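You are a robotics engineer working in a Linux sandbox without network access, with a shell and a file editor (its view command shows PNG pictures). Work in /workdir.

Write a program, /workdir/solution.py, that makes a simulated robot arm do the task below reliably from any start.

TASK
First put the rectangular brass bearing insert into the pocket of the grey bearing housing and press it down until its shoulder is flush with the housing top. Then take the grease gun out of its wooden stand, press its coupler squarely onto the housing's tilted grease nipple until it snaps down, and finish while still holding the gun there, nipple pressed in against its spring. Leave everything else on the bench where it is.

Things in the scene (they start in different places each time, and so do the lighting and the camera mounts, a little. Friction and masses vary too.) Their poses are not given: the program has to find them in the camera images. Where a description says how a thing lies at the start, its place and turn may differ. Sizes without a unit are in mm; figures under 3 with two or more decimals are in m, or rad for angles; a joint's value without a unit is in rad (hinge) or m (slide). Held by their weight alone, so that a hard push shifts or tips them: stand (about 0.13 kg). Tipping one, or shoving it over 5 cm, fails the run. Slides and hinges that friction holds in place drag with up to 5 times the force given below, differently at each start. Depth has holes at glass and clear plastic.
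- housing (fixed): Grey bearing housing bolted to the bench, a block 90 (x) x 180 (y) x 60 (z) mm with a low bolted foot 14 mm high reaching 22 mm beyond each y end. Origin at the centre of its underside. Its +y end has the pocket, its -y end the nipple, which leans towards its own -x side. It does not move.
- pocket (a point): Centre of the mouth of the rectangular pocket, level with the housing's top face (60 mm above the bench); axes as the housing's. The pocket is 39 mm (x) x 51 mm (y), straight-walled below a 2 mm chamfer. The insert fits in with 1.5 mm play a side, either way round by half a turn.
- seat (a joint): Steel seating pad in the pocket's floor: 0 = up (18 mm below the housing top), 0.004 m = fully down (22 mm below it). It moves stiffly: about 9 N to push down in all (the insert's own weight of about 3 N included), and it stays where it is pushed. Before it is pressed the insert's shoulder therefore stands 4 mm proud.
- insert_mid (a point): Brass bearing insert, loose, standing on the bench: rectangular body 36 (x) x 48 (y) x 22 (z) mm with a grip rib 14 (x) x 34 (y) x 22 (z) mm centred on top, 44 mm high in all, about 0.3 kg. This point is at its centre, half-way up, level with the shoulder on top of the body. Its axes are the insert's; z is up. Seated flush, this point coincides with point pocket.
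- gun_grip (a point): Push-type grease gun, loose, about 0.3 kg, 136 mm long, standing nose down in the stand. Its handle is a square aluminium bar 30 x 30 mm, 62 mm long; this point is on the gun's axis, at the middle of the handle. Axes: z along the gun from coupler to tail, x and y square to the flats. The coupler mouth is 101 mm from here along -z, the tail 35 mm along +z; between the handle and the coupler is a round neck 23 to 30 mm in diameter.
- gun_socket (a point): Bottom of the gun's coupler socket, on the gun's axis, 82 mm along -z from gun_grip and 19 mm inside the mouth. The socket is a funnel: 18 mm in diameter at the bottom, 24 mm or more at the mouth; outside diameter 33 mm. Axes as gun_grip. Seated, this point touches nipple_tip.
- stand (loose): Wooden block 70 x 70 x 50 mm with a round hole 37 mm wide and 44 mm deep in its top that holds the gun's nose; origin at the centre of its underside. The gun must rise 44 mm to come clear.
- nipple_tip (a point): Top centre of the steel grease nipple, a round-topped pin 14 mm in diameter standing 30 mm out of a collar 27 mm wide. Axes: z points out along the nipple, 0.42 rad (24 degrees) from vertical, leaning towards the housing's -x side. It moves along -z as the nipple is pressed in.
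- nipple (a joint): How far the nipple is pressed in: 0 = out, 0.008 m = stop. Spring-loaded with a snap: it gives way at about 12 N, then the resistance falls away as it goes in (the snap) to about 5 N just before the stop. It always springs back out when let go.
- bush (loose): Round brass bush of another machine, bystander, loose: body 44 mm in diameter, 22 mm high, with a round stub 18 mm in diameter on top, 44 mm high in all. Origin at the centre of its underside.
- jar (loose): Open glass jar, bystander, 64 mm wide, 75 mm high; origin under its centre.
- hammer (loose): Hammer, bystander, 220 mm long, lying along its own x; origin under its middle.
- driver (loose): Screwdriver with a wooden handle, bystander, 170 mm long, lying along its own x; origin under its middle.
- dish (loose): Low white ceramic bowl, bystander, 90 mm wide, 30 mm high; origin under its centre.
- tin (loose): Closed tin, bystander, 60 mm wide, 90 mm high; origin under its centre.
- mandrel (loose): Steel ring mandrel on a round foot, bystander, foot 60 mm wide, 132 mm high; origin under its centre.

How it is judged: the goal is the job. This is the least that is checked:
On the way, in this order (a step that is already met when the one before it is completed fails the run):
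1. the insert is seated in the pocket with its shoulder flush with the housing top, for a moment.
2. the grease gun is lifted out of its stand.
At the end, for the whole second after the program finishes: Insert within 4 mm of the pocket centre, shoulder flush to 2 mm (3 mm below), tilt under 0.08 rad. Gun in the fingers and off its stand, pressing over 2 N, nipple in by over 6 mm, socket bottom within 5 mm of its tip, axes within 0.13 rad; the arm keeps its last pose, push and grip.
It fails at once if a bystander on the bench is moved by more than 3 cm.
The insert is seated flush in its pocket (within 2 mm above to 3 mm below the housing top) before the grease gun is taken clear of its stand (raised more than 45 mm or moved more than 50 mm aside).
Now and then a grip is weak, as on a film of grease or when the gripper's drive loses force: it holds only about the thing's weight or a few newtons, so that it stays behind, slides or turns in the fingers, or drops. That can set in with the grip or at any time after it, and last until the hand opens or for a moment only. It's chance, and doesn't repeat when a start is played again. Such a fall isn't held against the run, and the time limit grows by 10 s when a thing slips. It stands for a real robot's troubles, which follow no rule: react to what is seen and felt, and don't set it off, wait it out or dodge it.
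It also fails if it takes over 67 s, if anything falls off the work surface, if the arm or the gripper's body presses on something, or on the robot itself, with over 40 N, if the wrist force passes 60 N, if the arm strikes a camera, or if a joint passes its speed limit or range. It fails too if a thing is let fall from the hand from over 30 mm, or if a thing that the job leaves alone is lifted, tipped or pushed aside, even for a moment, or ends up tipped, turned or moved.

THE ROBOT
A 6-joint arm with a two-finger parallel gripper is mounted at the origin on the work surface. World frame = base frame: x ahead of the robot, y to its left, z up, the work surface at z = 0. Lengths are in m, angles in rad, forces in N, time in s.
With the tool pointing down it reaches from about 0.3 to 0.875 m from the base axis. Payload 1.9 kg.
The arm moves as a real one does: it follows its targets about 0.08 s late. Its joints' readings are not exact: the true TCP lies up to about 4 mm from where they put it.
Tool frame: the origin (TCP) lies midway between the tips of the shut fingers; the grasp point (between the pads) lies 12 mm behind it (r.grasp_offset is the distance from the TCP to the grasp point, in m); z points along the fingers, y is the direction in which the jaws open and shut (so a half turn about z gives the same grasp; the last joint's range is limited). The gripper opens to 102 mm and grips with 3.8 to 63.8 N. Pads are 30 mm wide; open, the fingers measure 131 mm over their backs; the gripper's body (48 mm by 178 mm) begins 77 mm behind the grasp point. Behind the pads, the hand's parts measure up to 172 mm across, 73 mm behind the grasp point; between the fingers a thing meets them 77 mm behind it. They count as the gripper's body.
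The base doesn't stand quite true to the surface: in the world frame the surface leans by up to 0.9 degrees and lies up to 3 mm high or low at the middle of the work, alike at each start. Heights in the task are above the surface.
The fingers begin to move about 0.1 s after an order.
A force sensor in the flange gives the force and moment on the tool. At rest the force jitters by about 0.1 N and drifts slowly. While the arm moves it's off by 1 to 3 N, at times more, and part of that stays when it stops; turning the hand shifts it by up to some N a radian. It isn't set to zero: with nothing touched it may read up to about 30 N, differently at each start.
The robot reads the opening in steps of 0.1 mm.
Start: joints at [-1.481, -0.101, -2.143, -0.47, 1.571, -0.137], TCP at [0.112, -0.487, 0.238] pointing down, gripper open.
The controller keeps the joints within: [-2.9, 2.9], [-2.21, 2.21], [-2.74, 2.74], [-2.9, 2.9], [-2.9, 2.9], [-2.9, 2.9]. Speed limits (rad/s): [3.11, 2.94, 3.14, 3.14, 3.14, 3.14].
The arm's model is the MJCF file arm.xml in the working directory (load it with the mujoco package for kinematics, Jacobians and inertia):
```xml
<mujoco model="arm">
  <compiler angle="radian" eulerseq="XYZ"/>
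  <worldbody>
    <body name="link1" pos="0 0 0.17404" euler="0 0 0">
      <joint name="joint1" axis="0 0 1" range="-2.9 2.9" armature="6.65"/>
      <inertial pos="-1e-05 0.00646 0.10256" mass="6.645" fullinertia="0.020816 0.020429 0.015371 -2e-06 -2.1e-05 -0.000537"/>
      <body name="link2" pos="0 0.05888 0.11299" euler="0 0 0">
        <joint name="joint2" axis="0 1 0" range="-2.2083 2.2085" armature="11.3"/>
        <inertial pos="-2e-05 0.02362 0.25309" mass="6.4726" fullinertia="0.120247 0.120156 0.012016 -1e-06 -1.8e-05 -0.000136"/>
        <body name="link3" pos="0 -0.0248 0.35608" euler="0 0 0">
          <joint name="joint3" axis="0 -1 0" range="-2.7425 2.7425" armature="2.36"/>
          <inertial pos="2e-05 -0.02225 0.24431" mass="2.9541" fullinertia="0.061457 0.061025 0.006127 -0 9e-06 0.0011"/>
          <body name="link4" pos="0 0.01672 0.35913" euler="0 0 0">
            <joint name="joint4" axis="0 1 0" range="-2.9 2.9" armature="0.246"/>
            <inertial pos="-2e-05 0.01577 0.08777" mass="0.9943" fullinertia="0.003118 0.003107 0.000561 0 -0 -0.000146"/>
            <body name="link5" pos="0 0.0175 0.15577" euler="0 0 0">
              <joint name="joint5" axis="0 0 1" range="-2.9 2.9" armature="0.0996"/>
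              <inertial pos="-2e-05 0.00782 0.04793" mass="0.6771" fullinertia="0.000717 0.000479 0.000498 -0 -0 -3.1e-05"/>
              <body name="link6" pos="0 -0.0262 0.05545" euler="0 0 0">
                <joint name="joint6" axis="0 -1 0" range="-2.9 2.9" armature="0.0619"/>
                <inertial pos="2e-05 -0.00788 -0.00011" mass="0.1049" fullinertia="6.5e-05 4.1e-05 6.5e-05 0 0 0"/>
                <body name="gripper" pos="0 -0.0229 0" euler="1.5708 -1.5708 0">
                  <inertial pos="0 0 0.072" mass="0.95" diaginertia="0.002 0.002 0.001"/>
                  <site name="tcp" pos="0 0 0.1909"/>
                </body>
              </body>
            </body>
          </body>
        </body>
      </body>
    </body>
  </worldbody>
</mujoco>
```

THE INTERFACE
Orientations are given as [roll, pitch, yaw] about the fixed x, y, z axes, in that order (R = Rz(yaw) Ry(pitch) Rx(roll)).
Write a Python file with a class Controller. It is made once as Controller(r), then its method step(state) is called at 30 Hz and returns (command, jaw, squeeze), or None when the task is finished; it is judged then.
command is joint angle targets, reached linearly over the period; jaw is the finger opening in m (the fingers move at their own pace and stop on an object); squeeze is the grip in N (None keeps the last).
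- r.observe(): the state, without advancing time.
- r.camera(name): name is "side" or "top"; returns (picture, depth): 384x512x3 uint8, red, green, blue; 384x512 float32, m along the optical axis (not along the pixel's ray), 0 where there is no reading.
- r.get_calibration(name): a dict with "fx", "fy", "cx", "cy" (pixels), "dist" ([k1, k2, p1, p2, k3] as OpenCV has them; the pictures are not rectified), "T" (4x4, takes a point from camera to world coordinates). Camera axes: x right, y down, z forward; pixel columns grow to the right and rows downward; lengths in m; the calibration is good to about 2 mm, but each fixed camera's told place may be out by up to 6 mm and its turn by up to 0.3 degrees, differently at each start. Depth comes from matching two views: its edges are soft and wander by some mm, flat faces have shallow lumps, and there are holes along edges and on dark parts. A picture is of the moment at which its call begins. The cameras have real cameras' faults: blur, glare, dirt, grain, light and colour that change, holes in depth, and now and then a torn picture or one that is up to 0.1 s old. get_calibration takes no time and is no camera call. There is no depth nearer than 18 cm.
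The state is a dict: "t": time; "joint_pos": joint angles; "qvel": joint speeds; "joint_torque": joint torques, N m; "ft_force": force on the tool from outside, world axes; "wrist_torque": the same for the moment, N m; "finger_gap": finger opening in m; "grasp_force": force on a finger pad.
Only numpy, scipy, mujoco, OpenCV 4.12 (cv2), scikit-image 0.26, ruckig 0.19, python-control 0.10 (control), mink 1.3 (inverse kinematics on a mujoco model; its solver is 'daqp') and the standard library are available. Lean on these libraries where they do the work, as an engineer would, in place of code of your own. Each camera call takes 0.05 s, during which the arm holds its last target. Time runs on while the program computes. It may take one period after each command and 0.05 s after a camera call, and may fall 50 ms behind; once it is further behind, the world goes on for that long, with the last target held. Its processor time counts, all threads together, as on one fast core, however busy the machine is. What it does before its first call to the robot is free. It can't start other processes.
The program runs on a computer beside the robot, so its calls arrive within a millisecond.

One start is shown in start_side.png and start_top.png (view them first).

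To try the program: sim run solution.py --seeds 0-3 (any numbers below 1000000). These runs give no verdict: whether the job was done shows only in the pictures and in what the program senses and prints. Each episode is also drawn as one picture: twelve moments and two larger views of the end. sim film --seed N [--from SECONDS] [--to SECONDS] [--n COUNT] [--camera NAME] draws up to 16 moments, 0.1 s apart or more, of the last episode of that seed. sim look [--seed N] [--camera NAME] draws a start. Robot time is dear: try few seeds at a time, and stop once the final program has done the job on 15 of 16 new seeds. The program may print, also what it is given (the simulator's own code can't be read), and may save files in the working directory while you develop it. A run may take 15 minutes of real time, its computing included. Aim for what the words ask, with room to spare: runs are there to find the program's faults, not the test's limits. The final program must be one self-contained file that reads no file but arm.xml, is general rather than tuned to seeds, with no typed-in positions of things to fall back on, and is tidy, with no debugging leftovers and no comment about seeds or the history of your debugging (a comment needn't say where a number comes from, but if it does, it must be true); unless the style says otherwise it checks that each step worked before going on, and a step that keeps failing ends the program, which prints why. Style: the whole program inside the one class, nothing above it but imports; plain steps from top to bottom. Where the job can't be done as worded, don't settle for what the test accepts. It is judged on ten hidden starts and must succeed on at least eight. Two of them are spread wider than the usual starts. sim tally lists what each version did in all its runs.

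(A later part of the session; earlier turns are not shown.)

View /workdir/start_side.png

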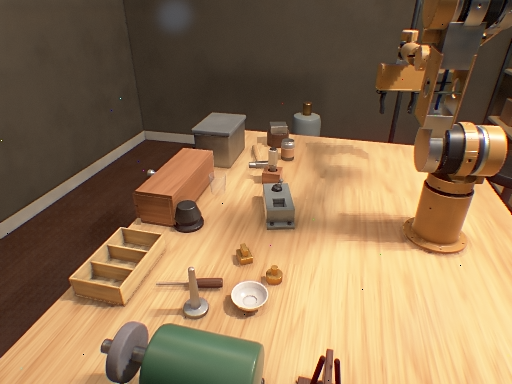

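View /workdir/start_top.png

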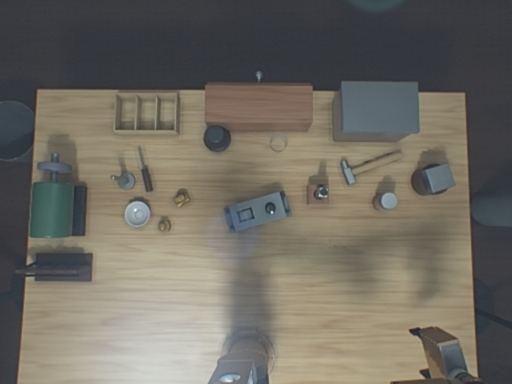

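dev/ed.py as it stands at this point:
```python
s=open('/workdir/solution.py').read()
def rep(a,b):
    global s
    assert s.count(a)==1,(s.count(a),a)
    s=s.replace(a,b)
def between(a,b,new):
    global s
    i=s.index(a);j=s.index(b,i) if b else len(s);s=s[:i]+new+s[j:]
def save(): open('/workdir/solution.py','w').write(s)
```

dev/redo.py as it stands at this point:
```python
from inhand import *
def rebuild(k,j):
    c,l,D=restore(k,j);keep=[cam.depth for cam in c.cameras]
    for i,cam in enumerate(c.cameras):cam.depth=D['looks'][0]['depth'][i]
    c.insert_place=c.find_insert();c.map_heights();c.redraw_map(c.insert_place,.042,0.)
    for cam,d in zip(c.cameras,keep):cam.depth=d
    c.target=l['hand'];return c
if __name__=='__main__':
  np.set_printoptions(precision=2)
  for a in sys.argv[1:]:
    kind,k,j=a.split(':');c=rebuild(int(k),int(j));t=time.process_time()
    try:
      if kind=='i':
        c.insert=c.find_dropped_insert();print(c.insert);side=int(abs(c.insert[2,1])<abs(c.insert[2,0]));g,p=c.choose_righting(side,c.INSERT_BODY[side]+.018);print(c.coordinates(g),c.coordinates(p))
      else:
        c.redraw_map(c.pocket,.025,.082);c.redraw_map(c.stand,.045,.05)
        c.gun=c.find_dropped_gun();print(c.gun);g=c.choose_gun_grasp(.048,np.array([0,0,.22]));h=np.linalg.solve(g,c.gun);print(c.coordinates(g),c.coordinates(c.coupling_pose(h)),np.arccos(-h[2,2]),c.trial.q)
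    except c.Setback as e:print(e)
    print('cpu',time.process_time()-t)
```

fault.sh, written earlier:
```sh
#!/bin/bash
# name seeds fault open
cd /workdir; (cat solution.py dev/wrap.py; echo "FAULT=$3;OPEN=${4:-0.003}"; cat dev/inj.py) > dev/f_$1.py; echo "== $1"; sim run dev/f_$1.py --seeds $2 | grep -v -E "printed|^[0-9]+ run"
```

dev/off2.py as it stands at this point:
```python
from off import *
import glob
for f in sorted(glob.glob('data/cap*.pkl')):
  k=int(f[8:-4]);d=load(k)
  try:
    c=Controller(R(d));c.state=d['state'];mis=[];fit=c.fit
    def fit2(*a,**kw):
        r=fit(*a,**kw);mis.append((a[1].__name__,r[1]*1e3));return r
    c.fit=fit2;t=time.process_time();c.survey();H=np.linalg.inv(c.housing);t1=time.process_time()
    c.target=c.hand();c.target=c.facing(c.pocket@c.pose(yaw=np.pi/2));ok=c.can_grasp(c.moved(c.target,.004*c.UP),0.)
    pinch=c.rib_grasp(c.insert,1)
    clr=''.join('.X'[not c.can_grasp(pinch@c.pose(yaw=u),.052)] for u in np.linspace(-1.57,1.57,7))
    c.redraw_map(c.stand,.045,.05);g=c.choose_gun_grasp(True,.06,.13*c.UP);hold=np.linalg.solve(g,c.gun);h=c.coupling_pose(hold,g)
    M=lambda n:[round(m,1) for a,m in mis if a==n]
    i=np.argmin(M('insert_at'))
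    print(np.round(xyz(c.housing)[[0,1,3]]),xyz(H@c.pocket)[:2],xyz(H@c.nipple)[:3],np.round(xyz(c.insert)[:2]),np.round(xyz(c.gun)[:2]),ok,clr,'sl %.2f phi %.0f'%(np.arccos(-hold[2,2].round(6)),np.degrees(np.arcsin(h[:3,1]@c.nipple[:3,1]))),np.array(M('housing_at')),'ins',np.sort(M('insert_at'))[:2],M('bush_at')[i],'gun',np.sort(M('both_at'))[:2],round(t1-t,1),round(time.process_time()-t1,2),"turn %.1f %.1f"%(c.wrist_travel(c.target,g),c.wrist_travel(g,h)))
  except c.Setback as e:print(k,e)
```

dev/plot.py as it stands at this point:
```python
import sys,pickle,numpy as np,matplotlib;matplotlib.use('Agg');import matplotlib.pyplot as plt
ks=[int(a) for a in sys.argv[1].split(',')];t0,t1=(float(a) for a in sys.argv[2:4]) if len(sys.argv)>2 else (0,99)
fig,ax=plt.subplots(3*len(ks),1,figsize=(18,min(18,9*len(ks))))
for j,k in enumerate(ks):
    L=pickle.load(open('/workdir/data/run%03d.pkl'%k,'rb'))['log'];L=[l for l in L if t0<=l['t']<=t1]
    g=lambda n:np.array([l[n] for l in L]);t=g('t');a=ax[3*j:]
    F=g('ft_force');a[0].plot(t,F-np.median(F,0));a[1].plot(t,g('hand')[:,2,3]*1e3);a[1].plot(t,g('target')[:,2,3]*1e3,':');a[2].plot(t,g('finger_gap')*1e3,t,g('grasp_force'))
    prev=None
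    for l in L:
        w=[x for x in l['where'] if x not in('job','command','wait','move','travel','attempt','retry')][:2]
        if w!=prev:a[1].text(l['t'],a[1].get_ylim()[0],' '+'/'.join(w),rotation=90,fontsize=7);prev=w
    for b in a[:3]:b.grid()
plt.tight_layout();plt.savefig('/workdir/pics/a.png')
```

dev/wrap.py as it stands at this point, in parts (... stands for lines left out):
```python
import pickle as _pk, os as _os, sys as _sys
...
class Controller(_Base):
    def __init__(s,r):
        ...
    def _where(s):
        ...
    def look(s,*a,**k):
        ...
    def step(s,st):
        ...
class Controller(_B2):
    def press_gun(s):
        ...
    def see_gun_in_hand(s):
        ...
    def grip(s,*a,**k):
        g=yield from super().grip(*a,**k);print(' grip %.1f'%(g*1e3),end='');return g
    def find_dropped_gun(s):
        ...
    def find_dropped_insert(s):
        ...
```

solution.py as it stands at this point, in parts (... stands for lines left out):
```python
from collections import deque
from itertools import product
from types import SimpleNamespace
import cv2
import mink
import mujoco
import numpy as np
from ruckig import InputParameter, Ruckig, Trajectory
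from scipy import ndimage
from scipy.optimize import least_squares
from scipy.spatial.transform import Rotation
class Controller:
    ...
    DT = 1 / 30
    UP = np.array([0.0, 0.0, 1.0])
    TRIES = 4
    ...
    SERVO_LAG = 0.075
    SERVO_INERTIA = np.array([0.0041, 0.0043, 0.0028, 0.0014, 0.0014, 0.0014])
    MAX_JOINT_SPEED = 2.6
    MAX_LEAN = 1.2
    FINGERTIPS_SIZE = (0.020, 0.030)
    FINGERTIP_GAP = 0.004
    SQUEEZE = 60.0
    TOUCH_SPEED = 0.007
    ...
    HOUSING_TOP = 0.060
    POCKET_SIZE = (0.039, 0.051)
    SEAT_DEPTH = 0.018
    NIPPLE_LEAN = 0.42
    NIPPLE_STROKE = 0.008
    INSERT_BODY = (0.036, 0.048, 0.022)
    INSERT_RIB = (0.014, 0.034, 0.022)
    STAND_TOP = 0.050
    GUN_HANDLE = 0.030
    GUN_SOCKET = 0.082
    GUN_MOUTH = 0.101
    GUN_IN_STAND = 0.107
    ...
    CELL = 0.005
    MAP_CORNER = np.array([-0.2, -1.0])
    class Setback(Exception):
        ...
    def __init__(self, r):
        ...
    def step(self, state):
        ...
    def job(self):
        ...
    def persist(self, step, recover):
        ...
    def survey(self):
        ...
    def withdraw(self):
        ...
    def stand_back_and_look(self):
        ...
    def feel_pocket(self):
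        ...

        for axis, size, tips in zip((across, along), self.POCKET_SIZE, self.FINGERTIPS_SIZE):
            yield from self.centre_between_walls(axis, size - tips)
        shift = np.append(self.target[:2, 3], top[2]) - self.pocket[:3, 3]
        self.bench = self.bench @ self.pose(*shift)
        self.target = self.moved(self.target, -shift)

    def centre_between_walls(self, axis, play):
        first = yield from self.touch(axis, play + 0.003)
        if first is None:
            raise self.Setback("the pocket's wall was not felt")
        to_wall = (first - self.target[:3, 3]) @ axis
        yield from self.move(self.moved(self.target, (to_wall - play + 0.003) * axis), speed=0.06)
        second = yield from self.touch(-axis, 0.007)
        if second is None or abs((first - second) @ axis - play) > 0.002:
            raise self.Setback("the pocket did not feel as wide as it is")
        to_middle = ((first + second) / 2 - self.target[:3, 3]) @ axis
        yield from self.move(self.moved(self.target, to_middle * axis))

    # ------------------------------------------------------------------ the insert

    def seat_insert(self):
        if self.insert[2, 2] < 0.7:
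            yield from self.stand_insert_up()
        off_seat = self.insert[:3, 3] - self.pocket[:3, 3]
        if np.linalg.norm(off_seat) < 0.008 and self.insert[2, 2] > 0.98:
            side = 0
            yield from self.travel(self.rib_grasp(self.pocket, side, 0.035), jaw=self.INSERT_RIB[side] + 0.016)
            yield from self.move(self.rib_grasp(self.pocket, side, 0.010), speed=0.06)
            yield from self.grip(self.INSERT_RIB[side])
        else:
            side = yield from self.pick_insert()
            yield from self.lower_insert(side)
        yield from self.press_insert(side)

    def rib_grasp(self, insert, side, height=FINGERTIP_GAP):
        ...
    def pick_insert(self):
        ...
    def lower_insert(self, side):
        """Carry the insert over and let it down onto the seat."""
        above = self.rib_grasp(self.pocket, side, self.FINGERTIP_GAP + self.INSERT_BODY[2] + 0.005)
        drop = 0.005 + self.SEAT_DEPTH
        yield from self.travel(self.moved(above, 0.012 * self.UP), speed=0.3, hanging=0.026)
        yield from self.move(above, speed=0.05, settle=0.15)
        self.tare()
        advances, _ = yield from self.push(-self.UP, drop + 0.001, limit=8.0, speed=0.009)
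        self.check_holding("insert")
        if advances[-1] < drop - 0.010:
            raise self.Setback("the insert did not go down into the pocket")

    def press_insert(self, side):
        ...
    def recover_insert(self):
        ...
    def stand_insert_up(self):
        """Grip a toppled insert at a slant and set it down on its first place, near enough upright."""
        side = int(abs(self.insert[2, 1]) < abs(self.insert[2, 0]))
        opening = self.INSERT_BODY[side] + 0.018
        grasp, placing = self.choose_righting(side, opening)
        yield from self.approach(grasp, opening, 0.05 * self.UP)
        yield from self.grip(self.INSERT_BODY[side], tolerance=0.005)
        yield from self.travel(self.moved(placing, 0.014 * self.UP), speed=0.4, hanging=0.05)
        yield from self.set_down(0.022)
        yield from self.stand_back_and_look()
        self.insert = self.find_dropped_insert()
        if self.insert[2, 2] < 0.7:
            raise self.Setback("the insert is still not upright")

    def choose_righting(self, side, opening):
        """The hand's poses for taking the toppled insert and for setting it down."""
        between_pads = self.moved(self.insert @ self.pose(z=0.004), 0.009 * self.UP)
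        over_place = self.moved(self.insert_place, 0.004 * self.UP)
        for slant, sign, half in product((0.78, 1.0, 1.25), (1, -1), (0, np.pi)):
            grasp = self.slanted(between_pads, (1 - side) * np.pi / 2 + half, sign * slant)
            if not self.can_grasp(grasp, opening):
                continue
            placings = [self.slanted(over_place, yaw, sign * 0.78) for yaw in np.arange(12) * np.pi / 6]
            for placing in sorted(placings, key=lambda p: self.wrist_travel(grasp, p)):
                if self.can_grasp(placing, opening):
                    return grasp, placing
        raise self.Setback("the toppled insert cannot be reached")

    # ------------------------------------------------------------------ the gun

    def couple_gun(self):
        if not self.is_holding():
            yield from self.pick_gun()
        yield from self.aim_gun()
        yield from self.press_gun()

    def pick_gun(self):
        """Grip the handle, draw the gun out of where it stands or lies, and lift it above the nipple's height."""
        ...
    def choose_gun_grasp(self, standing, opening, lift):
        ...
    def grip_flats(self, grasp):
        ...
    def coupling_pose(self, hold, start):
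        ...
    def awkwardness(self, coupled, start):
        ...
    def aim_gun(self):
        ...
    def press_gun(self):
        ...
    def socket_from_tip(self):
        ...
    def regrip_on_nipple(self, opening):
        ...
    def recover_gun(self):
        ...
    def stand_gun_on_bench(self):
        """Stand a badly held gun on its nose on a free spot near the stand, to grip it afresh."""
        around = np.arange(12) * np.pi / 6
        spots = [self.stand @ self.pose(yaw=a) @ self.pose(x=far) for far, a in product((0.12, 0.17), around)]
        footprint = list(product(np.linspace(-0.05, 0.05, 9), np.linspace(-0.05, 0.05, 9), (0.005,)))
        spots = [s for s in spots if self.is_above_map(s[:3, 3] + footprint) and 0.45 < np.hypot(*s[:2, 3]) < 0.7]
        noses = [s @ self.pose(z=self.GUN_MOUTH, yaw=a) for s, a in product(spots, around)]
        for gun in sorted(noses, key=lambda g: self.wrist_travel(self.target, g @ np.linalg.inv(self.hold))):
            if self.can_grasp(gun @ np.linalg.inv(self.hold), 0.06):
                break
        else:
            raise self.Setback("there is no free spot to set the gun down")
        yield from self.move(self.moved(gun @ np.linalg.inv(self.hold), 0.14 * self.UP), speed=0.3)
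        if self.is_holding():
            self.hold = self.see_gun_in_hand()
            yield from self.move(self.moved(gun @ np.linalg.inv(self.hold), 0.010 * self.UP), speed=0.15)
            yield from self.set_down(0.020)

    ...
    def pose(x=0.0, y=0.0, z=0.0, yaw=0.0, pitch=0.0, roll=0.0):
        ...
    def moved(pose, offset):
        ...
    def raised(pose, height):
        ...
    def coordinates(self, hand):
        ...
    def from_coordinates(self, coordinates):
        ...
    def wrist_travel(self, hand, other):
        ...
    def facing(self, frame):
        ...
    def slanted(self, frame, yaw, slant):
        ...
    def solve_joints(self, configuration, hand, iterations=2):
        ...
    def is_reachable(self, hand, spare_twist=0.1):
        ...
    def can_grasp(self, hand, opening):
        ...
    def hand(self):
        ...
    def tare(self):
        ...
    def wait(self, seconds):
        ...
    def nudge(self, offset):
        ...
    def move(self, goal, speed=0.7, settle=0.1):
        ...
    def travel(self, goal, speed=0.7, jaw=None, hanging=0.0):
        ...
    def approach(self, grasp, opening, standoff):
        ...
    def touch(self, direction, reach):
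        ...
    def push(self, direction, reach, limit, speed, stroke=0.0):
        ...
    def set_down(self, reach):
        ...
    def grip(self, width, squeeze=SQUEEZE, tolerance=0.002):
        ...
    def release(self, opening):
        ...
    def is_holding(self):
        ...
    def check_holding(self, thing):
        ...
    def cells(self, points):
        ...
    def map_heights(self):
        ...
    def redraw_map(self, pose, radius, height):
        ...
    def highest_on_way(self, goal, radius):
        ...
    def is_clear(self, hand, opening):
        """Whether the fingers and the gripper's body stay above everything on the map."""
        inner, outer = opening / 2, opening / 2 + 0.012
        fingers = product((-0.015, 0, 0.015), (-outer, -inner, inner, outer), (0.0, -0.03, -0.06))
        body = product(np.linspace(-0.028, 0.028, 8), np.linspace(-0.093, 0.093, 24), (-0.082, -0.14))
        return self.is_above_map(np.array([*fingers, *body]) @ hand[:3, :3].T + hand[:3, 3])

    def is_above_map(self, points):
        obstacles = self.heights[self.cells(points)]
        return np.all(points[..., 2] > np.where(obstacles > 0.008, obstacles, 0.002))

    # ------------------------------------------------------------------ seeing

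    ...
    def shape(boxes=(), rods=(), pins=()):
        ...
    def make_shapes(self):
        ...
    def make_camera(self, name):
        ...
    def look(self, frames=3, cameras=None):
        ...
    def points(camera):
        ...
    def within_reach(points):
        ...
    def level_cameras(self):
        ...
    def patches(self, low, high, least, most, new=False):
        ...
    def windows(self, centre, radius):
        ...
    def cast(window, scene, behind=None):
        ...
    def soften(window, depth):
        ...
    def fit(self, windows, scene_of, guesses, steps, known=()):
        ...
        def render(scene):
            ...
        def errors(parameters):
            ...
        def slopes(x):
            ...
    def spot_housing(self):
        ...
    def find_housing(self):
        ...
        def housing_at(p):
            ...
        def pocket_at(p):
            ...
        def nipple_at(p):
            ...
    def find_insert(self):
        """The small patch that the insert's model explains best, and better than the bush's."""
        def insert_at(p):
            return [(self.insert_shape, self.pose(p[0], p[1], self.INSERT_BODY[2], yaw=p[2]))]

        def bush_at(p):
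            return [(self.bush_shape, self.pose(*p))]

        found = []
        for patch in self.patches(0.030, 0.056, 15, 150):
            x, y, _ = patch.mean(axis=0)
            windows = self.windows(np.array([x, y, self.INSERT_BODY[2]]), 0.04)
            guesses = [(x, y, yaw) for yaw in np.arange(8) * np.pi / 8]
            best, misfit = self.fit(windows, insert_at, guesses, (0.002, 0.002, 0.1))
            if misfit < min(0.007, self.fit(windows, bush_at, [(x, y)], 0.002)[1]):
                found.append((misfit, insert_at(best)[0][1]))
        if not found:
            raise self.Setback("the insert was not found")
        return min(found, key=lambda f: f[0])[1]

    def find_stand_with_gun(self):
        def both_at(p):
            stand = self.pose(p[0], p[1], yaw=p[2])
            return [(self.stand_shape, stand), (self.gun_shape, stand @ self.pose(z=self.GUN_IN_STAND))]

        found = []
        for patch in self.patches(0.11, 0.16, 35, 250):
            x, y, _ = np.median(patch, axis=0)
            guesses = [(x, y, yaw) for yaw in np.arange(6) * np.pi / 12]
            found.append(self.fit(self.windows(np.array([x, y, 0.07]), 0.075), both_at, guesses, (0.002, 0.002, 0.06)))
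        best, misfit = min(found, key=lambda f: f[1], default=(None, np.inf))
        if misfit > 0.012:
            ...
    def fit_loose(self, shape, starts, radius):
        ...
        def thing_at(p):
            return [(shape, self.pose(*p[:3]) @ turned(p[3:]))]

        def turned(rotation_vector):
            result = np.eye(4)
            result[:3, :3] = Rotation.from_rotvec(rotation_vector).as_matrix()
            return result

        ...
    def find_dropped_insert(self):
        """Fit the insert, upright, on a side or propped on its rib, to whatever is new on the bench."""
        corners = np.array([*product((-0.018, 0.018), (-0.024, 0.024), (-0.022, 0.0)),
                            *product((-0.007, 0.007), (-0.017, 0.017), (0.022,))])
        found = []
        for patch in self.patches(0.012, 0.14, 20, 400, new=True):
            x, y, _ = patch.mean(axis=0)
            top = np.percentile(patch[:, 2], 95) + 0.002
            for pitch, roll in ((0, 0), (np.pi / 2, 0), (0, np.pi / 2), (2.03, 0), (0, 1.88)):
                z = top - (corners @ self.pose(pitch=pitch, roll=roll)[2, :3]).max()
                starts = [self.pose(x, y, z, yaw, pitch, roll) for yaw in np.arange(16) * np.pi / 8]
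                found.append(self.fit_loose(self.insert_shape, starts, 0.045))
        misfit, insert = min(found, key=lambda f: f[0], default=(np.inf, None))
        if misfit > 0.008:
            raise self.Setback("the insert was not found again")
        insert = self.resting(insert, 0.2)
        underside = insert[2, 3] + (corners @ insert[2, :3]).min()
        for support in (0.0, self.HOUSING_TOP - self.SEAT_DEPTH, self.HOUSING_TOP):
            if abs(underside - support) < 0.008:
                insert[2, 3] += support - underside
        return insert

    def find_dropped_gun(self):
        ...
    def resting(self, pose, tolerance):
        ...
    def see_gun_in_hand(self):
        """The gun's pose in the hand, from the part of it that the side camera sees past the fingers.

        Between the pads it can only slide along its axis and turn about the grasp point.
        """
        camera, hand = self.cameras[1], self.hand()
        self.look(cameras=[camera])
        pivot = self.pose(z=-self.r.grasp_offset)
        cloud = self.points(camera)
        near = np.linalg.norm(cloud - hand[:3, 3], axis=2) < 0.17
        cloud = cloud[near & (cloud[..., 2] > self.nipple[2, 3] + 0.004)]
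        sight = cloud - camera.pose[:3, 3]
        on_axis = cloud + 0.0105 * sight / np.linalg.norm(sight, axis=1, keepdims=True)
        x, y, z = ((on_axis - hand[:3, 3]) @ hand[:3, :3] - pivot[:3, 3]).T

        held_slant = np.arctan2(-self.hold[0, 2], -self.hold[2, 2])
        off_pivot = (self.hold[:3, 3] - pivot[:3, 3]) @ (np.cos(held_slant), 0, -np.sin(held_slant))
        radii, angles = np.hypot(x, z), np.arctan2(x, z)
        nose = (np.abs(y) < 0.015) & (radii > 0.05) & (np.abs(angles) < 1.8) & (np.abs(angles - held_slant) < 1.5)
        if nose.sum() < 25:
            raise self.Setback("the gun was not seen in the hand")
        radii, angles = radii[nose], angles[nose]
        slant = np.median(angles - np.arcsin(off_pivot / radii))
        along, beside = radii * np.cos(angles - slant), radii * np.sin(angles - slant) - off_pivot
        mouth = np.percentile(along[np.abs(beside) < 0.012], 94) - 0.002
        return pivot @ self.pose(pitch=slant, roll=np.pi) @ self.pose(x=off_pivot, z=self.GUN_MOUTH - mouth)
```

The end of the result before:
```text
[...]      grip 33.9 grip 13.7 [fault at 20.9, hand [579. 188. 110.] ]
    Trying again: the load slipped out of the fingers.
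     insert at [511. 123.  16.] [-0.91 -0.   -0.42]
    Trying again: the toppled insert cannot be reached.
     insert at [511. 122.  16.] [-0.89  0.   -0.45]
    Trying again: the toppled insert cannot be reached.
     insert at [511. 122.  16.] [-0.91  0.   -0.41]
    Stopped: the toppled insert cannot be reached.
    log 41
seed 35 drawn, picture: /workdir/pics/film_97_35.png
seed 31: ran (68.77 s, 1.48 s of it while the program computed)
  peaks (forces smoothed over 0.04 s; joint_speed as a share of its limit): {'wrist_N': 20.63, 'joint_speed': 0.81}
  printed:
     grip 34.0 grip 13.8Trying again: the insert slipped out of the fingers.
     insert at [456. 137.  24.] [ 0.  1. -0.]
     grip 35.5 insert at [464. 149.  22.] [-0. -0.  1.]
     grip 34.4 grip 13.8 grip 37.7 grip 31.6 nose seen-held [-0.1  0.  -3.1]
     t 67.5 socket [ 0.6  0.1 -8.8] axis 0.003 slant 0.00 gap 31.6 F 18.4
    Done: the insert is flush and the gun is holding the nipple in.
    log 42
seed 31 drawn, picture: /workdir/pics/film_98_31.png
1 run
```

```bash
cd /workdir; python - <<'E'
import sys;sys.path.insert(0,'dev')
from ed import *
between("    def choose_righting","    # ------------------------------------------------------------------ the gun",'''    def choose_righting(self, side, opening):
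        """The hand's poses for taking the toppled insert and for setting it down, tilted 0.45 rad at most."""
        between_pads = self.moved(self.insert @ self.pose(z=0.004), 0.009 * self.UP)
        spots = self.free_spots(self.insert)
        for slant, sign, half in product((0.78, 1.0, 1.25, 1.45, 1.6), (1, -1), (0, np.pi)):
            grasp = self.slanted(between_pads, (1 - side) * np.pi / 2 + half, sign * slant)
            if not self.can_grasp(grasp, opening):
                continue
            placings = [self.slanted(self.moved(spot, 0.027 * self.UP), yaw, sign * max(0.78, slant - 0.45))
                        for spot, yaw in product(spots, np.arange(12) * np.pi / 6)]
            for placing in sorted(placings, key=lambda p: self.wrist_travel(grasp, p)):
                if self.can_grasp(placing, opening):
                    return grasp, placing
        raise self.Setback("the toppled insert cannot be reached")

''')
rep("set it down on its first place, near enough upright","set it down on a free spot, near enough upright")
between("        around = np.arange(12) * np.pi / 6\n        spots = [self.stand","        for gun in sorted",'''        noses = [spot @ self.pose(z=self.GUN_MOUTH, yaw=yaw)
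                 for spot, yaw in product(self.free_spots(self.stand), np.arange(12) * np.pi / 6)]
''')
rep('''    def is_above_map(self, points):''','''    def free_spots(self, near):
        """Poses on the bench around another, with nothing within 6 cm, in easy reach."""
        rings = product((0.07, 0.12, 0.17), np.arange(10) * np.pi / 5)
        spots = [self.pose(*(near[:2, 3] + far * np.array([np.cos(a), np.sin(a)]))) for far, a in rings]
        footprint = list(product(np.linspace(-0.06, 0.06, 11), np.linspace(-0.06, 0.06, 11), (0.005,)))
        return [s for s in spots if self.is_above_map(s[:3, 3] + footprint) and 0.42 < np.hypot(*s[:2, 3]) < 0.7][:6]

    def is_above_map(self, points):''')
save()
E
OMP_NUM_THREADS=1 python dev/redo.py i:38:1 i:41:1 i:19:1 i:34:1 | grep -v "^ \[ 0.    0.    0.    1"
cat > dev/mc2.py <<'E'
from redo import *
import glob
rng=np.random.default_rng(0);ok=n=0;ns=[];T=[]
for f in sorted(glob.glob('data/cap*.pkl'))[::3]:
    d=load(int(f[8:-4]));c=Controller(R(d));c.state=d['state'];c.survey();c.target=c.hand();ns.append(len(c.free_spots(c.stand)));m=0
    while m<4:
        p=c.insert_place[:2,3]+rng.random()*(c.pocket[:2,3]-c.insert_place[:2,3])+rng.normal(0,.03,2)
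        pi,ro,z=((1.571,0,.018),(0,1.571,.024),(2.03,0,.016),(0,1.88,.023))[m];c.insert=c.pose(*p,z,rng.uniform(0,6.3),pi,ro)
        if not c.is_above_map(np.array([[p[0]+a,p[1]+b,.005] for a in(-.025,0,.025) for b in(-.025,0,.025)])):continue
        m+=1;n+=1;side=int(abs(c.insert[2,1])<abs(c.insert[2,0]));t=time.process_time()
        try:c.choose_righting(side,c.INSERT_BODY[side]+.018);ok+=1
        except c.Setback:pass
        T.append(time.process_time()-t)
print(ok,n,ns,max(T))
E
OMP_NUM_THREADS=1 python dev/mc2.py
```

```text
[[ 0.45 -0.02 -0.89  0.52]
 [-0.01 -1.    0.02  0.14]
 [-0.89 -0.   -0.45  0.02]
[ 0.54  0.27  0.01 -0.16 -0.56 -0.29] [ 0.47  0.31  0.02  0.31  0.95 -0.31]
cpu 0.6433784739999999
[[ 0.42  0.14 -0.9   0.51]
 [ 0.06 -0.99 -0.13  0.12]
 [-0.91 -0.   -0.42  0.02]
[ 0.53  0.24  0.01 -0.05 -0.55 -0.09] [ 0.45  0.28  0.02  0.27  0.96 -0.28]
cpu 0.591131571
[[ 0.33 -0.3  -0.9   0.62]
 [-0.94 -0.1  -0.31  0.14]
 [ 0.    0.95 -0.31  0.02]
[ 0.64  0.23  0.02  0.07 -0.64  0.11] [ 0.63  0.34  0.02 -0.15  0.79  0.19]
cpu 0.6399196090000001
[[-0.5   0.    0.87  0.46]
 [ 0.87 -0.    0.5   0.14]
 [-0.    1.    0.    0.02]
[ 0.48  0.3   0.02 -0.18  0.77  0.22] [ 0.5   0.46  0.02  0.43 -0.65  0.59]
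cpu 0.6209424750000001
70 72 [4, 6, 6, 6, 6, 6, 6, 6, 6, 5, 6, 6, 4, 3, 5, 2, 5, 3] 0.06128792699999952
```

```bash
cd /workdir; dev/fault.sh insslide 35-35 "('lower_insert',0.8,'open',0.08)" 0.002; dev/fault.sh insslide 38-39 "('lower_insert',0.9,'open',0.08)" 0.002;
```

```text
== insslide
seed 35: ran (66.98 s, 1.67 s of it while the program computed)
  peaks (forces smoothed over 0.04 s; joint_speed as a share of its limit): {'wrist_N': 19.8, 'joint_speed': 0.69}
     grip 33.9 grip 13.7 [fault at 20.8, hand [579. 188. 110.] ]
    Trying again: the load slipped out of the fingers.
     insert at [511. 122.  16.] [-0.91  0.   -0.41]
     grip 47.7 insert at [440. 122.  22.] [ 0. -0.  1.]
     grip 33.9 grip 13.8 grip 34.4 grip 37.0 grip 31.4 nose seen-held [-2.3  0.  -5.4]
     t 65.7 socket [ 0.8 -1.6 -7.3] axis 0.005 slant 0.00 gap 31.2 F 18.4
    Done: the insert is flush and the gun is holding the nipple in.
    log 43
seed 35 drawn, picture: /workdir/pics/film_99_35.png
== insslide
seed 38: ran (51.7 s, 1.28 s of it while the program computed)
  peaks (forces smoothed over 0.04 s; joint_speed as a share of its limit): {'wrist_N': 21.03, 'joint_speed': 0.64}
     grip 13.7 [fault at 18.6, hand [548. 343. 109.] ]
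    Trying again: the load slipped out of the fingers.
     insert at [558. 269.  22.] [-0. -0.  1.]
     grip 33.9 grip 13.7 grip 36.0 grip 38.9 nose seen-held [-1.1  0.  -1.3]
     t 50.4 socket [-0.1 -0.4 -9. ] axis 0.004 slant 0.00 gap 30.0 F 18.5
    Done: the insert is flush and the gun is holding the nipple in.
    log 45
seed 39: ran (51.47 s, 1.55 s of it while the program computed)
  peaks (forces smoothed over 0.04 s; joint_speed as a share of its limit): {'wrist_N': 17.01, 'joint_speed': 0.64}
     grip 33.9 grip 13.8 [fault at 21.2, hand [481. 254. 111.] ]
    Trying again: the load slipped out of the fingers.
     insert at [514. 201.  22.] [-0.  0.  1.]
     grip 33.9 grip 13.8 grip 30.5 nose seen-held [ 2.6  0.  -0.8]
     t 50.2 socket [ 0.7  0.1 -6. ] axis 0.003 slant 0.45 gap 30.6 F 18.7
    Done: the insert is flush and the gun is holding the nipple in.
    log 44
seed 38 drawn, picture: /workdir/pics/film_101_38.png
seed 39 drawn, picture: /workdir/pics/film_101_39.png
```

```bash
cd /workdir; sed -n 1,58p solution.py; sed -n '/def aim_gun/,/def make_shapes/p' solution.py; awk 'length>120{print FILENAME": "FNR": "length}' solution.py; python -m pyflakes solution.py 2>&1 | head -3
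```

```text
from collections import deque
from itertools import product
from types import SimpleNamespace

import cv2
import mink
import mujoco
import numpy as np
from ruckig import InputParameter, Ruckig, Trajectory
from scipy import ndimage
from scipy.optimize import least_squares
from scipy.spatial.transform import Rotation


class Controller:
    """Seats the bearing insert, then presses the grease gun onto the nipple.

    Things are found by fitting models of them to both depth pictures. The pocket is then felt
    with the fingertips, which takes out the error between the cameras and the arm. Poses are 4x4
    matrices in the bench frame, whose plane z = 0 is the work surface. Steps that move the robot
    are generators that yield once per control period; job() lists them in order.
    """

    DT = 1 / 30
    UP = np.array([0.0, 0.0, 1.0])
    TRIES = 4

    # The robot. A joint trails its target by SERVO_LAG * speed + SERVO_INERTIA * acceleration.
    SERVO_LAG = 0.075
    SERVO_INERTIA = np.array([0.0041, 0.0043, 0.0028, 0.0014, 0.0014, 0.0014])
    MAX_JOINT_SPEED = 2.6
    MAX_LEAN = 1.2
    FINGERTIPS_SIZE = (0.020, 0.030)
    FINGERTIP_GAP = 0.004
    SQUEEZE = 60.0
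    TOUCH_SPEED = 0.007

    # The things.
    HOUSING_TOP = 0.060
    POCKET_SIZE = (0.039, 0.051)
    SEAT_DEPTH = 0.018
    NIPPLE_LEAN = 0.42
    NIPPLE_STROKE = 0.008
    INSERT_BODY = (0.036, 0.048, 0.022)
    INSERT_RIB = (0.014, 0.034, 0.022)
    STAND_TOP = 0.050
    GUN_HANDLE = 0.030
    GUN_SOCKET = 0.082
    GUN_MOUTH = 0.101
    GUN_IN_STAND = 0.107

    # The map of obstacle heights: cell size, and the corner of its first cell.
    CELL = 0.005
    MAP_CORNER = np.array([-0.2, -1.0])

    class Setback(Exception):
        """A step did not work; the message says why."""

    def aim_gun(self):
        """Bring the gun over the nipple, and allow for it having slid or turned in the fingers."""
        for _ in range(3):
            coupled = self.coupling_pose(self.hold, self.target)
            if coupled is None:
                raise self.Setback("the nipple is out of reach with this grip on the gun")
            ready = self.moved(coupled, (self.GUN_MOUTH - self.GUN_SOCKET + 0.007) * self.nipple[:3, 2])
            yield from self.move(self.moved(ready, 0.03 * self.UP), speed=0.3, settle=0.15)
            self.check_holding("gun")
            seen = self.see_gun_in_hand()
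            if np.linalg.norm((seen - self.hold) @ (0, 0, -self.GUN_MOUTH, 1)) < 0.009:
                break
            print("The gun has moved in the fingers; aiming again.")
            self.hold = seen
        yield from self.move(ready, speed=0.1, settle=0.15)

    def press_gun(self):
        """Press the nipple to its stop. If the gun slides, grip it again as it rests on the nipple."""
        inward = -self.nipple[:3, 2]
        self.tare()
        for regrips in range(3):
            reach = self.socket_from_tip()[2] + self.NIPPLE_STROKE + 0.003
            advances, loads = yield from self.push(inward, reach, limit=22.0, speed=0.012, stroke=0.013)
            self.check_holding("gun")
            stopped = np.mean(loads[-4:]) > 16.0
            socket = self.socket_from_tip()
            if np.linalg.norm(socket[:2]) > 0.007 or (stopped and socket[2] > 0.001) or np.mean(loads[-8:]) < 2.0:
                raise self.Setback("the coupler did not go over the nipple")
            if stopped:
                if advances[-1] - advances[np.argmax(loads > 7.0)] < 0.7 * self.NIPPLE_STROKE:
                    raise self.Setback("the nipple was not felt to snap in")
                return
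            if regrips < 2:
                print("The gun slides in the fingers; gripping it again.")
                yield from self.regrip_on_nipple(self.GUN_HANDLE + 0.008 * (1 + regrips))
        raise self.Setback("the gun keeps sliding in the fingers")

    def socket_from_tip(self):
        """Where the socket's bottom should be now, in the frame of the unpressed nipple's tip."""
        return np.linalg.solve(self.nipple, self.hand() @ self.hold @ (0, 0, -self.GUN_SOCKET, 1))[:3]

    def regrip_on_nipple(self, opening):
        """Ease off until the nipple bears only the gun's weight, then open and shut the fingers."""
        out = self.nipple[:3, 2]
        for _ in range(25):
            if (self.forces[-1] - self.zero) @ out < 4.0:
                break
            yield from self.nudge(0.012 * self.DT * out)
        self.hold = self.hold @ self.pose(z=-self.socket_from_tip()[2])
        yield from self.release(opening)
        yield from self.grip(self.GUN_HANDLE, tolerance=0.008)

    def recover_gun(self):
        """Draw the gun off the nipple and see how it is held; if it is lost or set down, see where."""
        if self.is_holding():
            socket = self.socket_from_tip()
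            if np.linalg.norm(socket) < 0.03:
                yield from self.move(self.moved(self.target, (0.03 - socket[2]) * self.nipple[:3, 2]), speed=0.1)
                yield from self.withdraw()
        if self.is_holding():
            self.hold = self.see_gun_in_hand()
            off_middle = np.linalg.norm(self.hold[:3, 3] + (0, 0, self.r.grasp_offset))
            if off_middle < 0.03 and self.coupling_pose(self.hold, self.target) is not None:
                return
            yield from self.stand_gun_on_bench()
        yield from self.stand_back_and_look()
        self.gun = self.find_dropped_gun()

    def stand_gun_on_bench(self):
        """Stand a badly held gun on its nose on a free spot near the stand, to grip it afresh."""
        noses = [spot @ self.pose(z=self.GUN_MOUTH, yaw=yaw)
                 for spot, yaw in product(self.free_spots(self.stand), np.arange(12) * np.pi / 6)]
        for gun in sorted(noses, key=lambda g: self.wrist_travel(self.target, g @ np.linalg.inv(self.hold))):
            if self.can_grasp(gun @ np.linalg.inv(self.hold), 0.06):
                break
        else:
            raise self.Setback("there is no free spot to set the gun down")
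        yield from self.move(self.moved(gun @ np.linalg.inv(self.hold), 0.14 * self.UP), speed=0.3)
        if self.is_holding():
            self.hold = self.see_gun_in_hand()
            yield from self.move(self.moved(gun @ np.linalg.inv(self.hold), 0.010 * self.UP), speed=0.15)
            yield from self.set_down(0.020)

    # ------------------------------------------------------------------ poses

    @staticmethod
    def pose(x=0.0, y=0.0, z=0.0, yaw=0.0, pitch=0.0, roll=0.0):
        result = np.eye(4)
        result[:3, :3] = Rotation.from_euler("xyz", (roll, pitch, yaw)).as_matrix()
        result[:3, 3] = x, y, z
        return result

    @staticmethod
    def moved(pose, offset):
        result = pose.copy()
        result[:3, 3] += offset
        return result

    @staticmethod
    def raised(pose, height):
        result = pose.copy()
        result[2, 3] = max(pose[2, 3], height)
        return result

    def coordinates(self, hand):
        """A hand pose as radius, bearing, height, two angles of lean, and twist about its axis."""
        x, y, z = hand[:3, 3]
        bearing = np.arctan2(y, x)
        axes = Rotation.from_euler("z", -bearing).as_matrix() @ hand[:3, :3]
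        lean = Rotation.align_vectors(axes[:, 2], -self.UP)[0]
        x_axis = lean.inv().apply(axes[:, 0])
        return np.array([np.hypot(x, y), bearing, z, *lean.as_rotvec()[:2], np.arctan2(x_axis[1], x_axis[0])])

    def from_coordinates(self, coordinates):
        radius, bearing, z, lean_x, lean_y, twist = coordinates
        hand = self.pose(radius, 0.0, z, yaw=twist, roll=np.pi)
        hand[:3, :3] = Rotation.from_rotvec([lean_x, lean_y, 0.0]).as_matrix() @ hand[:3, :3]
        return self.pose(yaw=bearing) @ hand

    def wrist_travel(self, hand, other):
        return abs(self.coordinates(hand)[5] - self.coordinates(other)[5])

    def facing(self, frame):
        """The TCP at a frame, pointing along its -z, jaws along its y, the nearer way round."""
        hands = [frame @ self.pose(yaw=half, roll=np.pi) for half in (0, np.pi)]
        return min(hands, key=lambda h: self.wrist_travel(self.target, h) + 10 * (abs(self.coordinates(h)[5]) > 2.4))

    def slanted(self, frame, yaw, slant):
        """The grasp point at a frame, the hand turned from its -z by a slant about the jaws' axis."""
        return frame @ self.pose(yaw=yaw, pitch=slant, roll=np.pi) @ self.pose(z=self.r.grasp_offset)

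    def solve_joints(self, configuration, hand, iterations=2):
        self.tcp_task.set_target(mink.SE3.from_matrix(self.bench @ hand))
        for _ in range(iterations):
            change = mink.solve_ik(configuration, [self.tcp_task], 1.0, "daqp", 1e-6, limits=self.limits)
            configuration.integrate_inplace(change / max(1.0, 2 * np.abs(change).max()), 1.0)
        return configuration.q

    def is_reachable(self, hand, spare_twist=0.1):
        """Whether the arm gets there with its joints well inside their ranges and its wrist in the clear."""
        _, bearing, _, *lean, twist = self.coordinates(hand)
        if np.linalg.norm(lean) > self.MAX_LEAN or abs(twist) > 2.9 - spare_twist:
            return False
        self.trial.update(np.array([bearing, 0.4, -2.0, -0.8 + lean[1], np.pi / 2 + lean[0], -twist]))
        joints = self.solve_joints(self.trial, hand, iterations=8)
        error = np.linalg.norm(self.tcp_task.compute_error(self.trial))
        wrist = np.linspace(self.trial.data.body("link4").xpos, self.trial.data.body("link6").xpos, 6)
        undersides = wrist[:, None] + list(product((-0.05, 0, 0.05), (-0.05, 0, 0.05), (-0.07,)))
        return (error < 0.001 and -2.67 < joints[2] < -0.3 and abs(joints[3]) < 2.7
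                and abs(joints[4] - np.pi / 2) < 1.2 and abs(joints[5]) < 2.9 - spare_twist
                and self.is_above_map(undersides))

    def can_grasp(self, hand, opening):
        return self.is_clear(hand, opening) and self.is_reachable(hand)

    # ------------------------------------------------------------------ moving and feeling

    def hand(self):
        """The TCP's pose as the joints read it."""
        self.measured.update(self.state["joint_pos"])
        return np.linalg.solve(self.bench, self.measured.get_transform_frame_to_world("tcp", "site").as_matrix())

    def tare(self):
        self.zero = np.mean(self.forces, axis=0)

    def wait(self, seconds):
        for _ in range(round(seconds / self.DT)):
            yield

    def nudge(self, offset):
        """Shift the hand's target a little, for one period."""
        self.target = self.moved(self.target, offset)
        self.joints = self.solve_joints(self.commanded, self.target)
        yield

    def move(self, goal, speed=0.7, settle=0.1):
        """Move the hand along an arc about the base, leading the joints by their lag and inertia."""
        start, end = self.coordinates(self.target), self.coordinates(goal)
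        length = max(np.linalg.norm((end - start)[:3] * (1, max(start[0], end[0]), 1)), 1e-5)
        angle = max(np.linalg.norm((end - start)[3:] * (2, 2, 1)), 1e-4)
        plan, path = InputParameter(1), Trajectory(1)
        plan.target_position = [1.0]
        plan.max_velocity = [min(speed / length, 2.0 / angle)]
        plan.max_acceleration = [min(1.5 / length, 8.0 / angle)]
        plan.max_jerk = [min(12.0 / length, 60.0 / angle)]
        Ruckig(1).calculate(plan, path)

        knock = max(30.0, np.linalg.norm(self.forces[-1] - self.zero) + 8.0)
        recent = deque([self.commanded.q] * 2, maxlen=3)
        t, pace = 0.0, 1.0
        while t < path.duration + self.DT:
            t += pace * self.DT
            self.target = self.from_coordinates(start + (end - start) * path.at_time(min(t, path.duration))[0])
            recent.append(self.solve_joints(self.commanded, self.target))
            velocity = (recent[2] - recent[0]) / (2 * self.DT)
            acceleration = (recent[2] - 2 * recent[1] + recent[0]) / self.DT ** 2
            self.joints = recent[1] + self.SERVO_LAG * velocity + self.SERVO_INERTIA * acceleration
            fastest = np.abs(recent[2] - recent[1]).max() / self.DT
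            pace = min(1.0, pace * np.clip(0.8 * self.MAX_JOINT_SPEED / max(fastest, 0.1), 0.9, 1.05))
            yield
            if np.linalg.norm(self.forces[-1] - self.zero) > knock:
                self.target = self.hand()
                yield from self.nudge(0.002 * self.UP)
                yield from self.wait(0.2)
                raise self.Setback("the hand ran into something")
        self.joints = self.commanded.q
        yield from self.wait(settle)

    def travel(self, goal, speed=0.7, jaw=None, hanging=0.0):
        """Go up, across and down to the goal, with room for a load hanging below the fingertips."""
        height = max(self.highest_on_way(goal, 0.05) + hanging, self.highest_on_way(goal, 0.10) - 0.06) + 0.022
        wrist_dips = max(self.target[2, 2], goal[2, 2]) > -np.cos(0.5)
        height = max(height, goal[2, 3], self.home[2, 3] if wrist_dips else 0.0)
        for waypoint in (self.raised(self.target, height), self.raised(goal, height), goal):
            yield from self.move(waypoint, speed, settle=0)
            if hanging:
                self.check_holding("load")
            if jaw is not None:
                self.jaw = jaw
        yield from self.wait(0.1)

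    def approach(self, grasp, opening, standoff):
        """Travel to just short of a grasp and come in to it slowly."""
        yield from self.travel(self.moved(grasp, standoff), jaw=opening)
        yield from self.move(grasp, speed=2.5 * np.linalg.norm(standoff))

    def touch(self, direction, reach):
        """Creep until something is felt, and draw back. Returns where, or None if nothing is."""
        self.tare()
        for _ in range(round(reach / (self.TOUCH_SPEED * self.DT))):
            yield from self.nudge(direction * self.TOUCH_SPEED * self.DT)
            force = self.forces[-1] - self.zero
            if -force @ direction > 2.5 and np.linalg.norm(force) > 4.0:
                contact = self.hand()[:3, 3]
                yield from self.nudge(-0.002 * direction)
                yield from self.wait(0.1)
                return contact
        yield from self.wait(0.1)
        return None

    def push(self, direction, reach, limit, speed, stroke=0.0):
        """Advance, giving way sideways, until the limit force stalls the hand or the reach is used up.

        The reach is stretched if need be to go one stroke beyond the first contact.
        Returns the advance and the opposing force in each period.
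        """
        start, contact, advances, loads = self.hand()[:3, 3], 0.0, [], []
        for _ in range(round(8.0 / self.DT)):
            force = self.forces[-1] - self.zero
            loads.append(-force @ direction)
            advances.append((self.hand()[:3, 3] - start) @ direction)
            stalled = len(loads) > 10 and advances[-1] - advances[-11] < 0.0002 and min(loads[-4:]) > 0.78 * limit
            if loads[-1] < 3.0:
                contact = min(advances[-1], reach)
            if stalled or advances[-1] >= max(reach, contact + stroke):
                break
            size = np.linalg.norm(force)
            forward = speed if size < 3.5 else min(speed, 0.0003 * (limit - size))
            sideways = force + loads[-1] * direction
            aside = 0.0003 * sideways * (np.linalg.norm(sideways) > 1.5)
            yield from self.nudge((forward * direction + aside) * self.DT)
        return np.array(advances), np.array(loads)

    def set_down(self, reach):
        self.tare()
        yield from self.push(-self.UP, reach, limit=8.0, speed=0.009)
        yield from self.release(self.state["finger_gap"] + 0.016)

    def grip(self, width, squeeze=SQUEEZE, tolerance=0.002):
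        """Shut the fingers and check that they stop at about this width. Returns the gap."""
        self.jaw, self.squeeze = 0.0, squeeze
        gaps = deque(maxlen=3)
        yield from self.wait(0.15)
        for _ in range(45):
            gaps.append(self.state["finger_gap"])
            if len(gaps) == gaps.maxlen and np.ptp(gaps) < 0.00025:
                break
            yield
        if abs(gaps[-1] - width) > tolerance:
            yield from self.release(max(gaps[-1], width) + 0.016)
            raise self.Setback(f"the fingers stopped at {1000 * gaps[-1]:.0f} mm, not {1000 * width:.0f} mm")
        return gaps[-1]

    def release(self, opening):
        self.jaw = opening
        yield from self.wait(0.27)

    def is_holding(self):
        return self.jaw == 0.0 and self.state["finger_gap"] > 0.008

    def check_holding(self, thing):
        if not self.is_holding():
            raise self.Setback(f"the {thing} slipped out of the fingers")

    # ------------------------------------------------------------------ the map of obstacles

    def cells(self, points):
        """The map's row and column under each point."""
        cells = np.nan_to_num((points[..., :2] - self.MAP_CORNER) / self.CELL).astype(int)
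        return tuple(np.moveaxis(np.clip(cells, 0, np.array(self.heights.shape) - 1), -1, 0))

    def map_heights(self):
        """Heights from the top camera, without the raised arm; holes are taken for the glass jar."""
        top = self.cameras[0]
        self.heights = np.zeros((260, 400))
        cloud = self.points(top)
        cloud = cloud[cloud[..., 2] < 0.2]
        rays = top.rays[ndimage.binary_opening(np.isnan(top.depth), np.ones((3, 3)))] @ top.pose[:3, :3].T
        glass = top.pose[:3, 3] + rays * (0.075 - top.pose[2, 3]) / rays[:, 2:]
        for points in (cloud, glass):
            np.maximum.at(self.heights, self.cells(points), points[:, 2])
        self.heights = ndimage.grey_closing(self.heights, size=3)

    def redraw_map(self, pose, radius, height):
        row, column = self.cells(pose[:3, 3])
        cv2.circle(self.heights, (int(column), int(row)), round(radius / self.CELL), height, cv2.FILLED)

    def highest_on_way(self, goal, radius):
        radii, bearings = np.linspace(self.coordinates(self.target), self.coordinates(goal), 20).T[:2]
        rows, columns = self.cells(np.c_[radii * np.cos(bearings), radii * np.sin(bearings)])
        lane = np.zeros(self.heights.shape, np.uint8)
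        cv2.polylines(lane, [np.c_[columns, rows].astype(np.int32)], False, 1, round(2 * radius / self.CELL))
        return self.heights[lane > 0].max()

    def is_clear(self, hand, opening):
        """Whether the fingers and the gripper's body stay above everything on the map."""
        inner, outer = opening / 2, opening / 2 + 0.012
        fingers = product((-0.015, 0, 0.015), (-outer, -inner, inner, outer), (0.0, -0.03, -0.06))
        body = product(np.linspace(-0.028, 0.028, 8), np.linspace(-0.093, 0.093, 24), (-0.082, -0.14))
        return self.is_above_map(np.array([*fingers, *body]) @ hand[:3, :3].T + hand[:3, 3])

    def free_spots(self, near):
        """Poses on the bench around another, with nothing within 6 cm, in easy reach."""
        rings = product((0.07, 0.12, 0.17), np.arange(10) * np.pi / 5)
        spots = [self.pose(*(near[:2, 3] + far * np.array([np.cos(a), np.sin(a)]))) for far, a in rings]
        footprint = list(product(np.linspace(-0.06, 0.06, 11), np.linspace(-0.06, 0.06, 11), (0.005,)))
        return [s for s in spots if self.is_above_map(s[:3, 3] + footprint) and 0.42 < np.hypot(*s[:2, 3]) < 0.7][:6]

    def is_above_map(self, points):
        obstacles = self.heights[self.cells(points)]
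        return np.all(points[..., 2] > np.where(obstacles > 0.008, obstacles, 0.002))

    # ------------------------------------------------------------------ seeing

    @staticmethod
    def shape(boxes=(), rods=(), pins=()):
        """A model to cast rays at. In mm: boxes (x0, x1, y0, y1, z0, z1), rods and pins (diameter, z0, z1)."""
        spec, kinds = mujoco.MjSpec(), mujoco.mjtGeom
        for low, high in np.reshape(boxes, (-1, 3, 2)).transpose(0, 2, 1) / 1000:
            spec.worldbody.add_geom(type=kinds.mjGEOM_BOX, pos=(low + high) / 2, size=(high - low) / 2)
        for kind, parts in ((kinds.mjGEOM_CYLINDER, rods), (kinds.mjGEOM_CAPSULE, pins)):
            for diameter, low, high in np.reshape(parts, (-1, 3)) / 1000:
                spec.worldbody.add_geom(type=kind, fromto=(0, 0, low, 0, 0, high), size=(diameter / 2, 0, 0))
        model = spec.compile()
        data = mujoco.MjData(model)
        mujoco.mj_forward(model, data)
        return model, data

    def make_shapes(self):
```

```bash
cd /workdir; python - <<'E'
import sys;sys.path.insert(0,'dev')
from ed import *
rep('self.check_holding("load")','self.check_holding("insert")')
rep("with room for a load hanging below the fingertips","with room for the insert if it hangs below the fingertips")
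rep(" Returns the gap.\"\"\"","\"\"\"")
rep("        return gaps[-1]\n","")
rep('''    FINGERTIPS_SIZE = (0.020, 0.030)
    FINGERTIP_GAP = 0.004
''','''    FINGERTIPS_SIZE = (0.020, 0.030)  # shut: along and across the jaws' direction
    FINGERTIP_GAP = 0.004  # above the insert's shoulder when its rib is held
''')
rep("    GUN_IN_STAND = 0.107\n","    GUN_IN_STAND = 0.107  # height of the handle's middle, which is the origin of the gun's frame\n")
rep('''    def seat_insert(self):
''','''    def seat_insert(self):
        """Bring the insert into the pocket, unless it has dropped in, and press it flush."""
''')
rep('''    def couple_gun(self):
''','''    def couple_gun(self):
        """Take the gun and press it onto the nipple. self.hold is the gun's pose in the hand."""
''')
rep('''    def centre_between_walls(self, axis, play):
''','''    def centre_between_walls(self, axis, play):
        """Touch two opposite walls, check the play between them, and go to the middle."""
''')
rep('''        on_axis = cloud + 0.0105 * sight / np.linalg.norm(sight, axis=1, keepdims=True)
''','''        neck_radius_seen = 0.0105
        on_axis = cloud + neck_radius_seen * sight / np.linalg.norm(sight, axis=1, keepdims=True)
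''')
rep('''        found = []
        for patch in self.patches(0.012, 0.14, 20, 400, new=True):''','''        rests = ((0, 0), (np.pi / 2, 0), (0, np.pi / 2), (np.arctan2(22, -11), 0), (0, np.arctan2(22, -7)))
        found = []
        for patch in self.patches(0.012, 0.14, 20, 400, new=True):''')
rep("for pitch, roll in ((0, 0), (np.pi / 2, 0), (0, np.pi / 2), (2.03, 0), (0, 1.88)):","for pitch, roll in rests:")
rep('''            return [(shape, self.pose(*p[:3]) @ turned(p[3:]))]

        def turned(rotation_vector):
            result = np.eye(4)
            result[:3, :3] = Rotation.from_rotvec(rotation_vector).as_matrix()
            return result
''','''            pose = self.pose(*p[:3])
            pose[:3, :3] = Rotation.from_rotvec(p[3:]).as_matrix()
            return [(shape, pose)]
''')
save()
E
sed -i "s/g=yield from super().grip(\*a,\*\*k);/yield from super().grip(*a,**k);g=s.state['finger_gap'];/" dev/wrap.py
cat > dev/standmove.py <<'E'
from redo import *
for k in(21,22,24,25,26,33,35,36,37):
    D=pickle.load(open('/workdir/data/run%03d.pkl'%k,'rb'))
    j=[i for i,l in enumerate(D['looks']) if i and np.hypot(*(l['hand'][:2,3]-[.112,-.487]))<.03][0]
    c=rebuild(k,j);S=c.stand;y=np.arctan2(S[1,0],S[0,0])
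    p,_=c.fit(c.windows(S[:3,3]+[0,0,.03],.06),lambda p:[(c.stand_shape,c.pose(p[0],p[1],yaw=p[2]))],[(S[0,3],S[1,3],y)],(.002,.002,.05))
    print(k,(p-[S[0,3],S[1,3],y])*[1e3,1e3,57.3])
E
python dev/standmove.py; OMP_NUM_THREADS=1 python dev/redo.py i:38:1 | tail -2; md5sum solution.py; sim run solution.py --seeds 1000-1007
```

```text
21 [-2.1  0.7 -0.6]
22 [ 0.5 -1.1 -0.1]
24 [-0.3 -0.2 -0.2]
25 [ 0.6 -0.2 -1.7]
26 [0.2 0.3 0.9]
33 [-0.6 -0.3  1.5]
35 [-0.7  0.3  0.5]
36 [-2.3  0.3  2.8]
37 [-1.7  0.4  2.7]
[ 0.54  0.27  0.01 -0.17 -0.56 -0.29] [ 0.47  0.31  0.02  0.31  0.95 -0.31]
cpu 0.639863192
ac5191c8977bd426c5e089fbdf1963d1  solution.py
seed 1000: ran (43.6 s, 0.95 s of it while the program computed)
  peaks (forces smoothed over 0.04 s; joint_speed as a share of its limit): {'wrist_N': 18.08, 'joint_speed': 0.64}
  printed:
    Done: the insert is flush and the gun is holding the nipple in.
seed 1001: ran (42.05 s, 0.97 s of it while the program computed)
  peaks (forces smoothed over 0.04 s; joint_speed as a share of its limit): {'wrist_N': 24.89, 'joint_speed': 0.64}
  printed:
    Done: the insert is flush and the gun is holding the nipple in.
seed 1002: ran (41.21 s, 0.99 s of it while the program computed)
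  peaks (forces smoothed over 0.04 s; joint_speed as a share of its limit): {'wrist_N': 17.19, 'joint_speed': 0.64}
  printed:
    Done: the insert is flush and the gun is holding the nipple in.
seed 1003: ran (50.82 s, 1.27 s of it while the program computed)
  peaks (forces smoothed over 0.04 s; joint_speed as a share of its limit): {'wrist_N': 16.99, 'joint_speed': 0.64}
  printed:
    Trying again: the insert slipped out of the fingers.
    Done: the insert is flush and the gun is holding the nipple in.
seed 1004: ran (44.01 s, 0.89 s of it while the program computed)
  peaks (forces smoothed over 0.04 s; joint_speed as a share of its limit): {'wrist_N': 21.27, 'joint_speed': 0.64}
  printed:
    Done: the insert is flush and the gun is holding the nipple in.
seed 1005: ran (45.3 s, 1.15 s of it while the program computed)
  peaks (forces smoothed over 0.04 s; joint_speed as a share of its limit): {'wrist_N': 31.06, 'joint_speed': 0.64}
  printed:
    Done: the insert is flush and the gun is holding the nipple in.
seed 1006: ran (41.7 s, 0.92 s of it while the program computed)
  peaks (forces smoothed over 0.04 s; joint_speed as a share of its limit): {'wrist_N': 19.91, 'joint_speed': 0.64}
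  printed:
    Done: the insert is flush and the gun is holding the nipple in.
seed 1007: ran (40.6 s, 0.82 s of it while the program computed)
  peaks (forces smoothed over 0.04 s; joint_speed as a share of its limit): {'wrist_N': 19.79, 'joint_speed': 0.64}
  printed:
    Done: the insert is flush and the gun is holding the nipple in.
seed 1000 drawn, picture: /workdir/pics/film_109_1000.png
seed 1001 drawn, picture: /workdir/pics/film_109_1001.png
seed 1002 drawn, picture: /workdir/pics/film_109_1002.png
seed 1003 drawn, picture: /workdir/pics/film_109_1003.png
seed 1004 drawn, picture: /workdir/pics/film_109_1004.png
seed 1005 drawn, picture: /workdir/pics/film_109_1005.png
seed 1006 drawn, picture: /workdir/pics/film_109_1006.png
seed 1007 drawn, picture: /workdir/pics/film_109_1007.png
8 run
```

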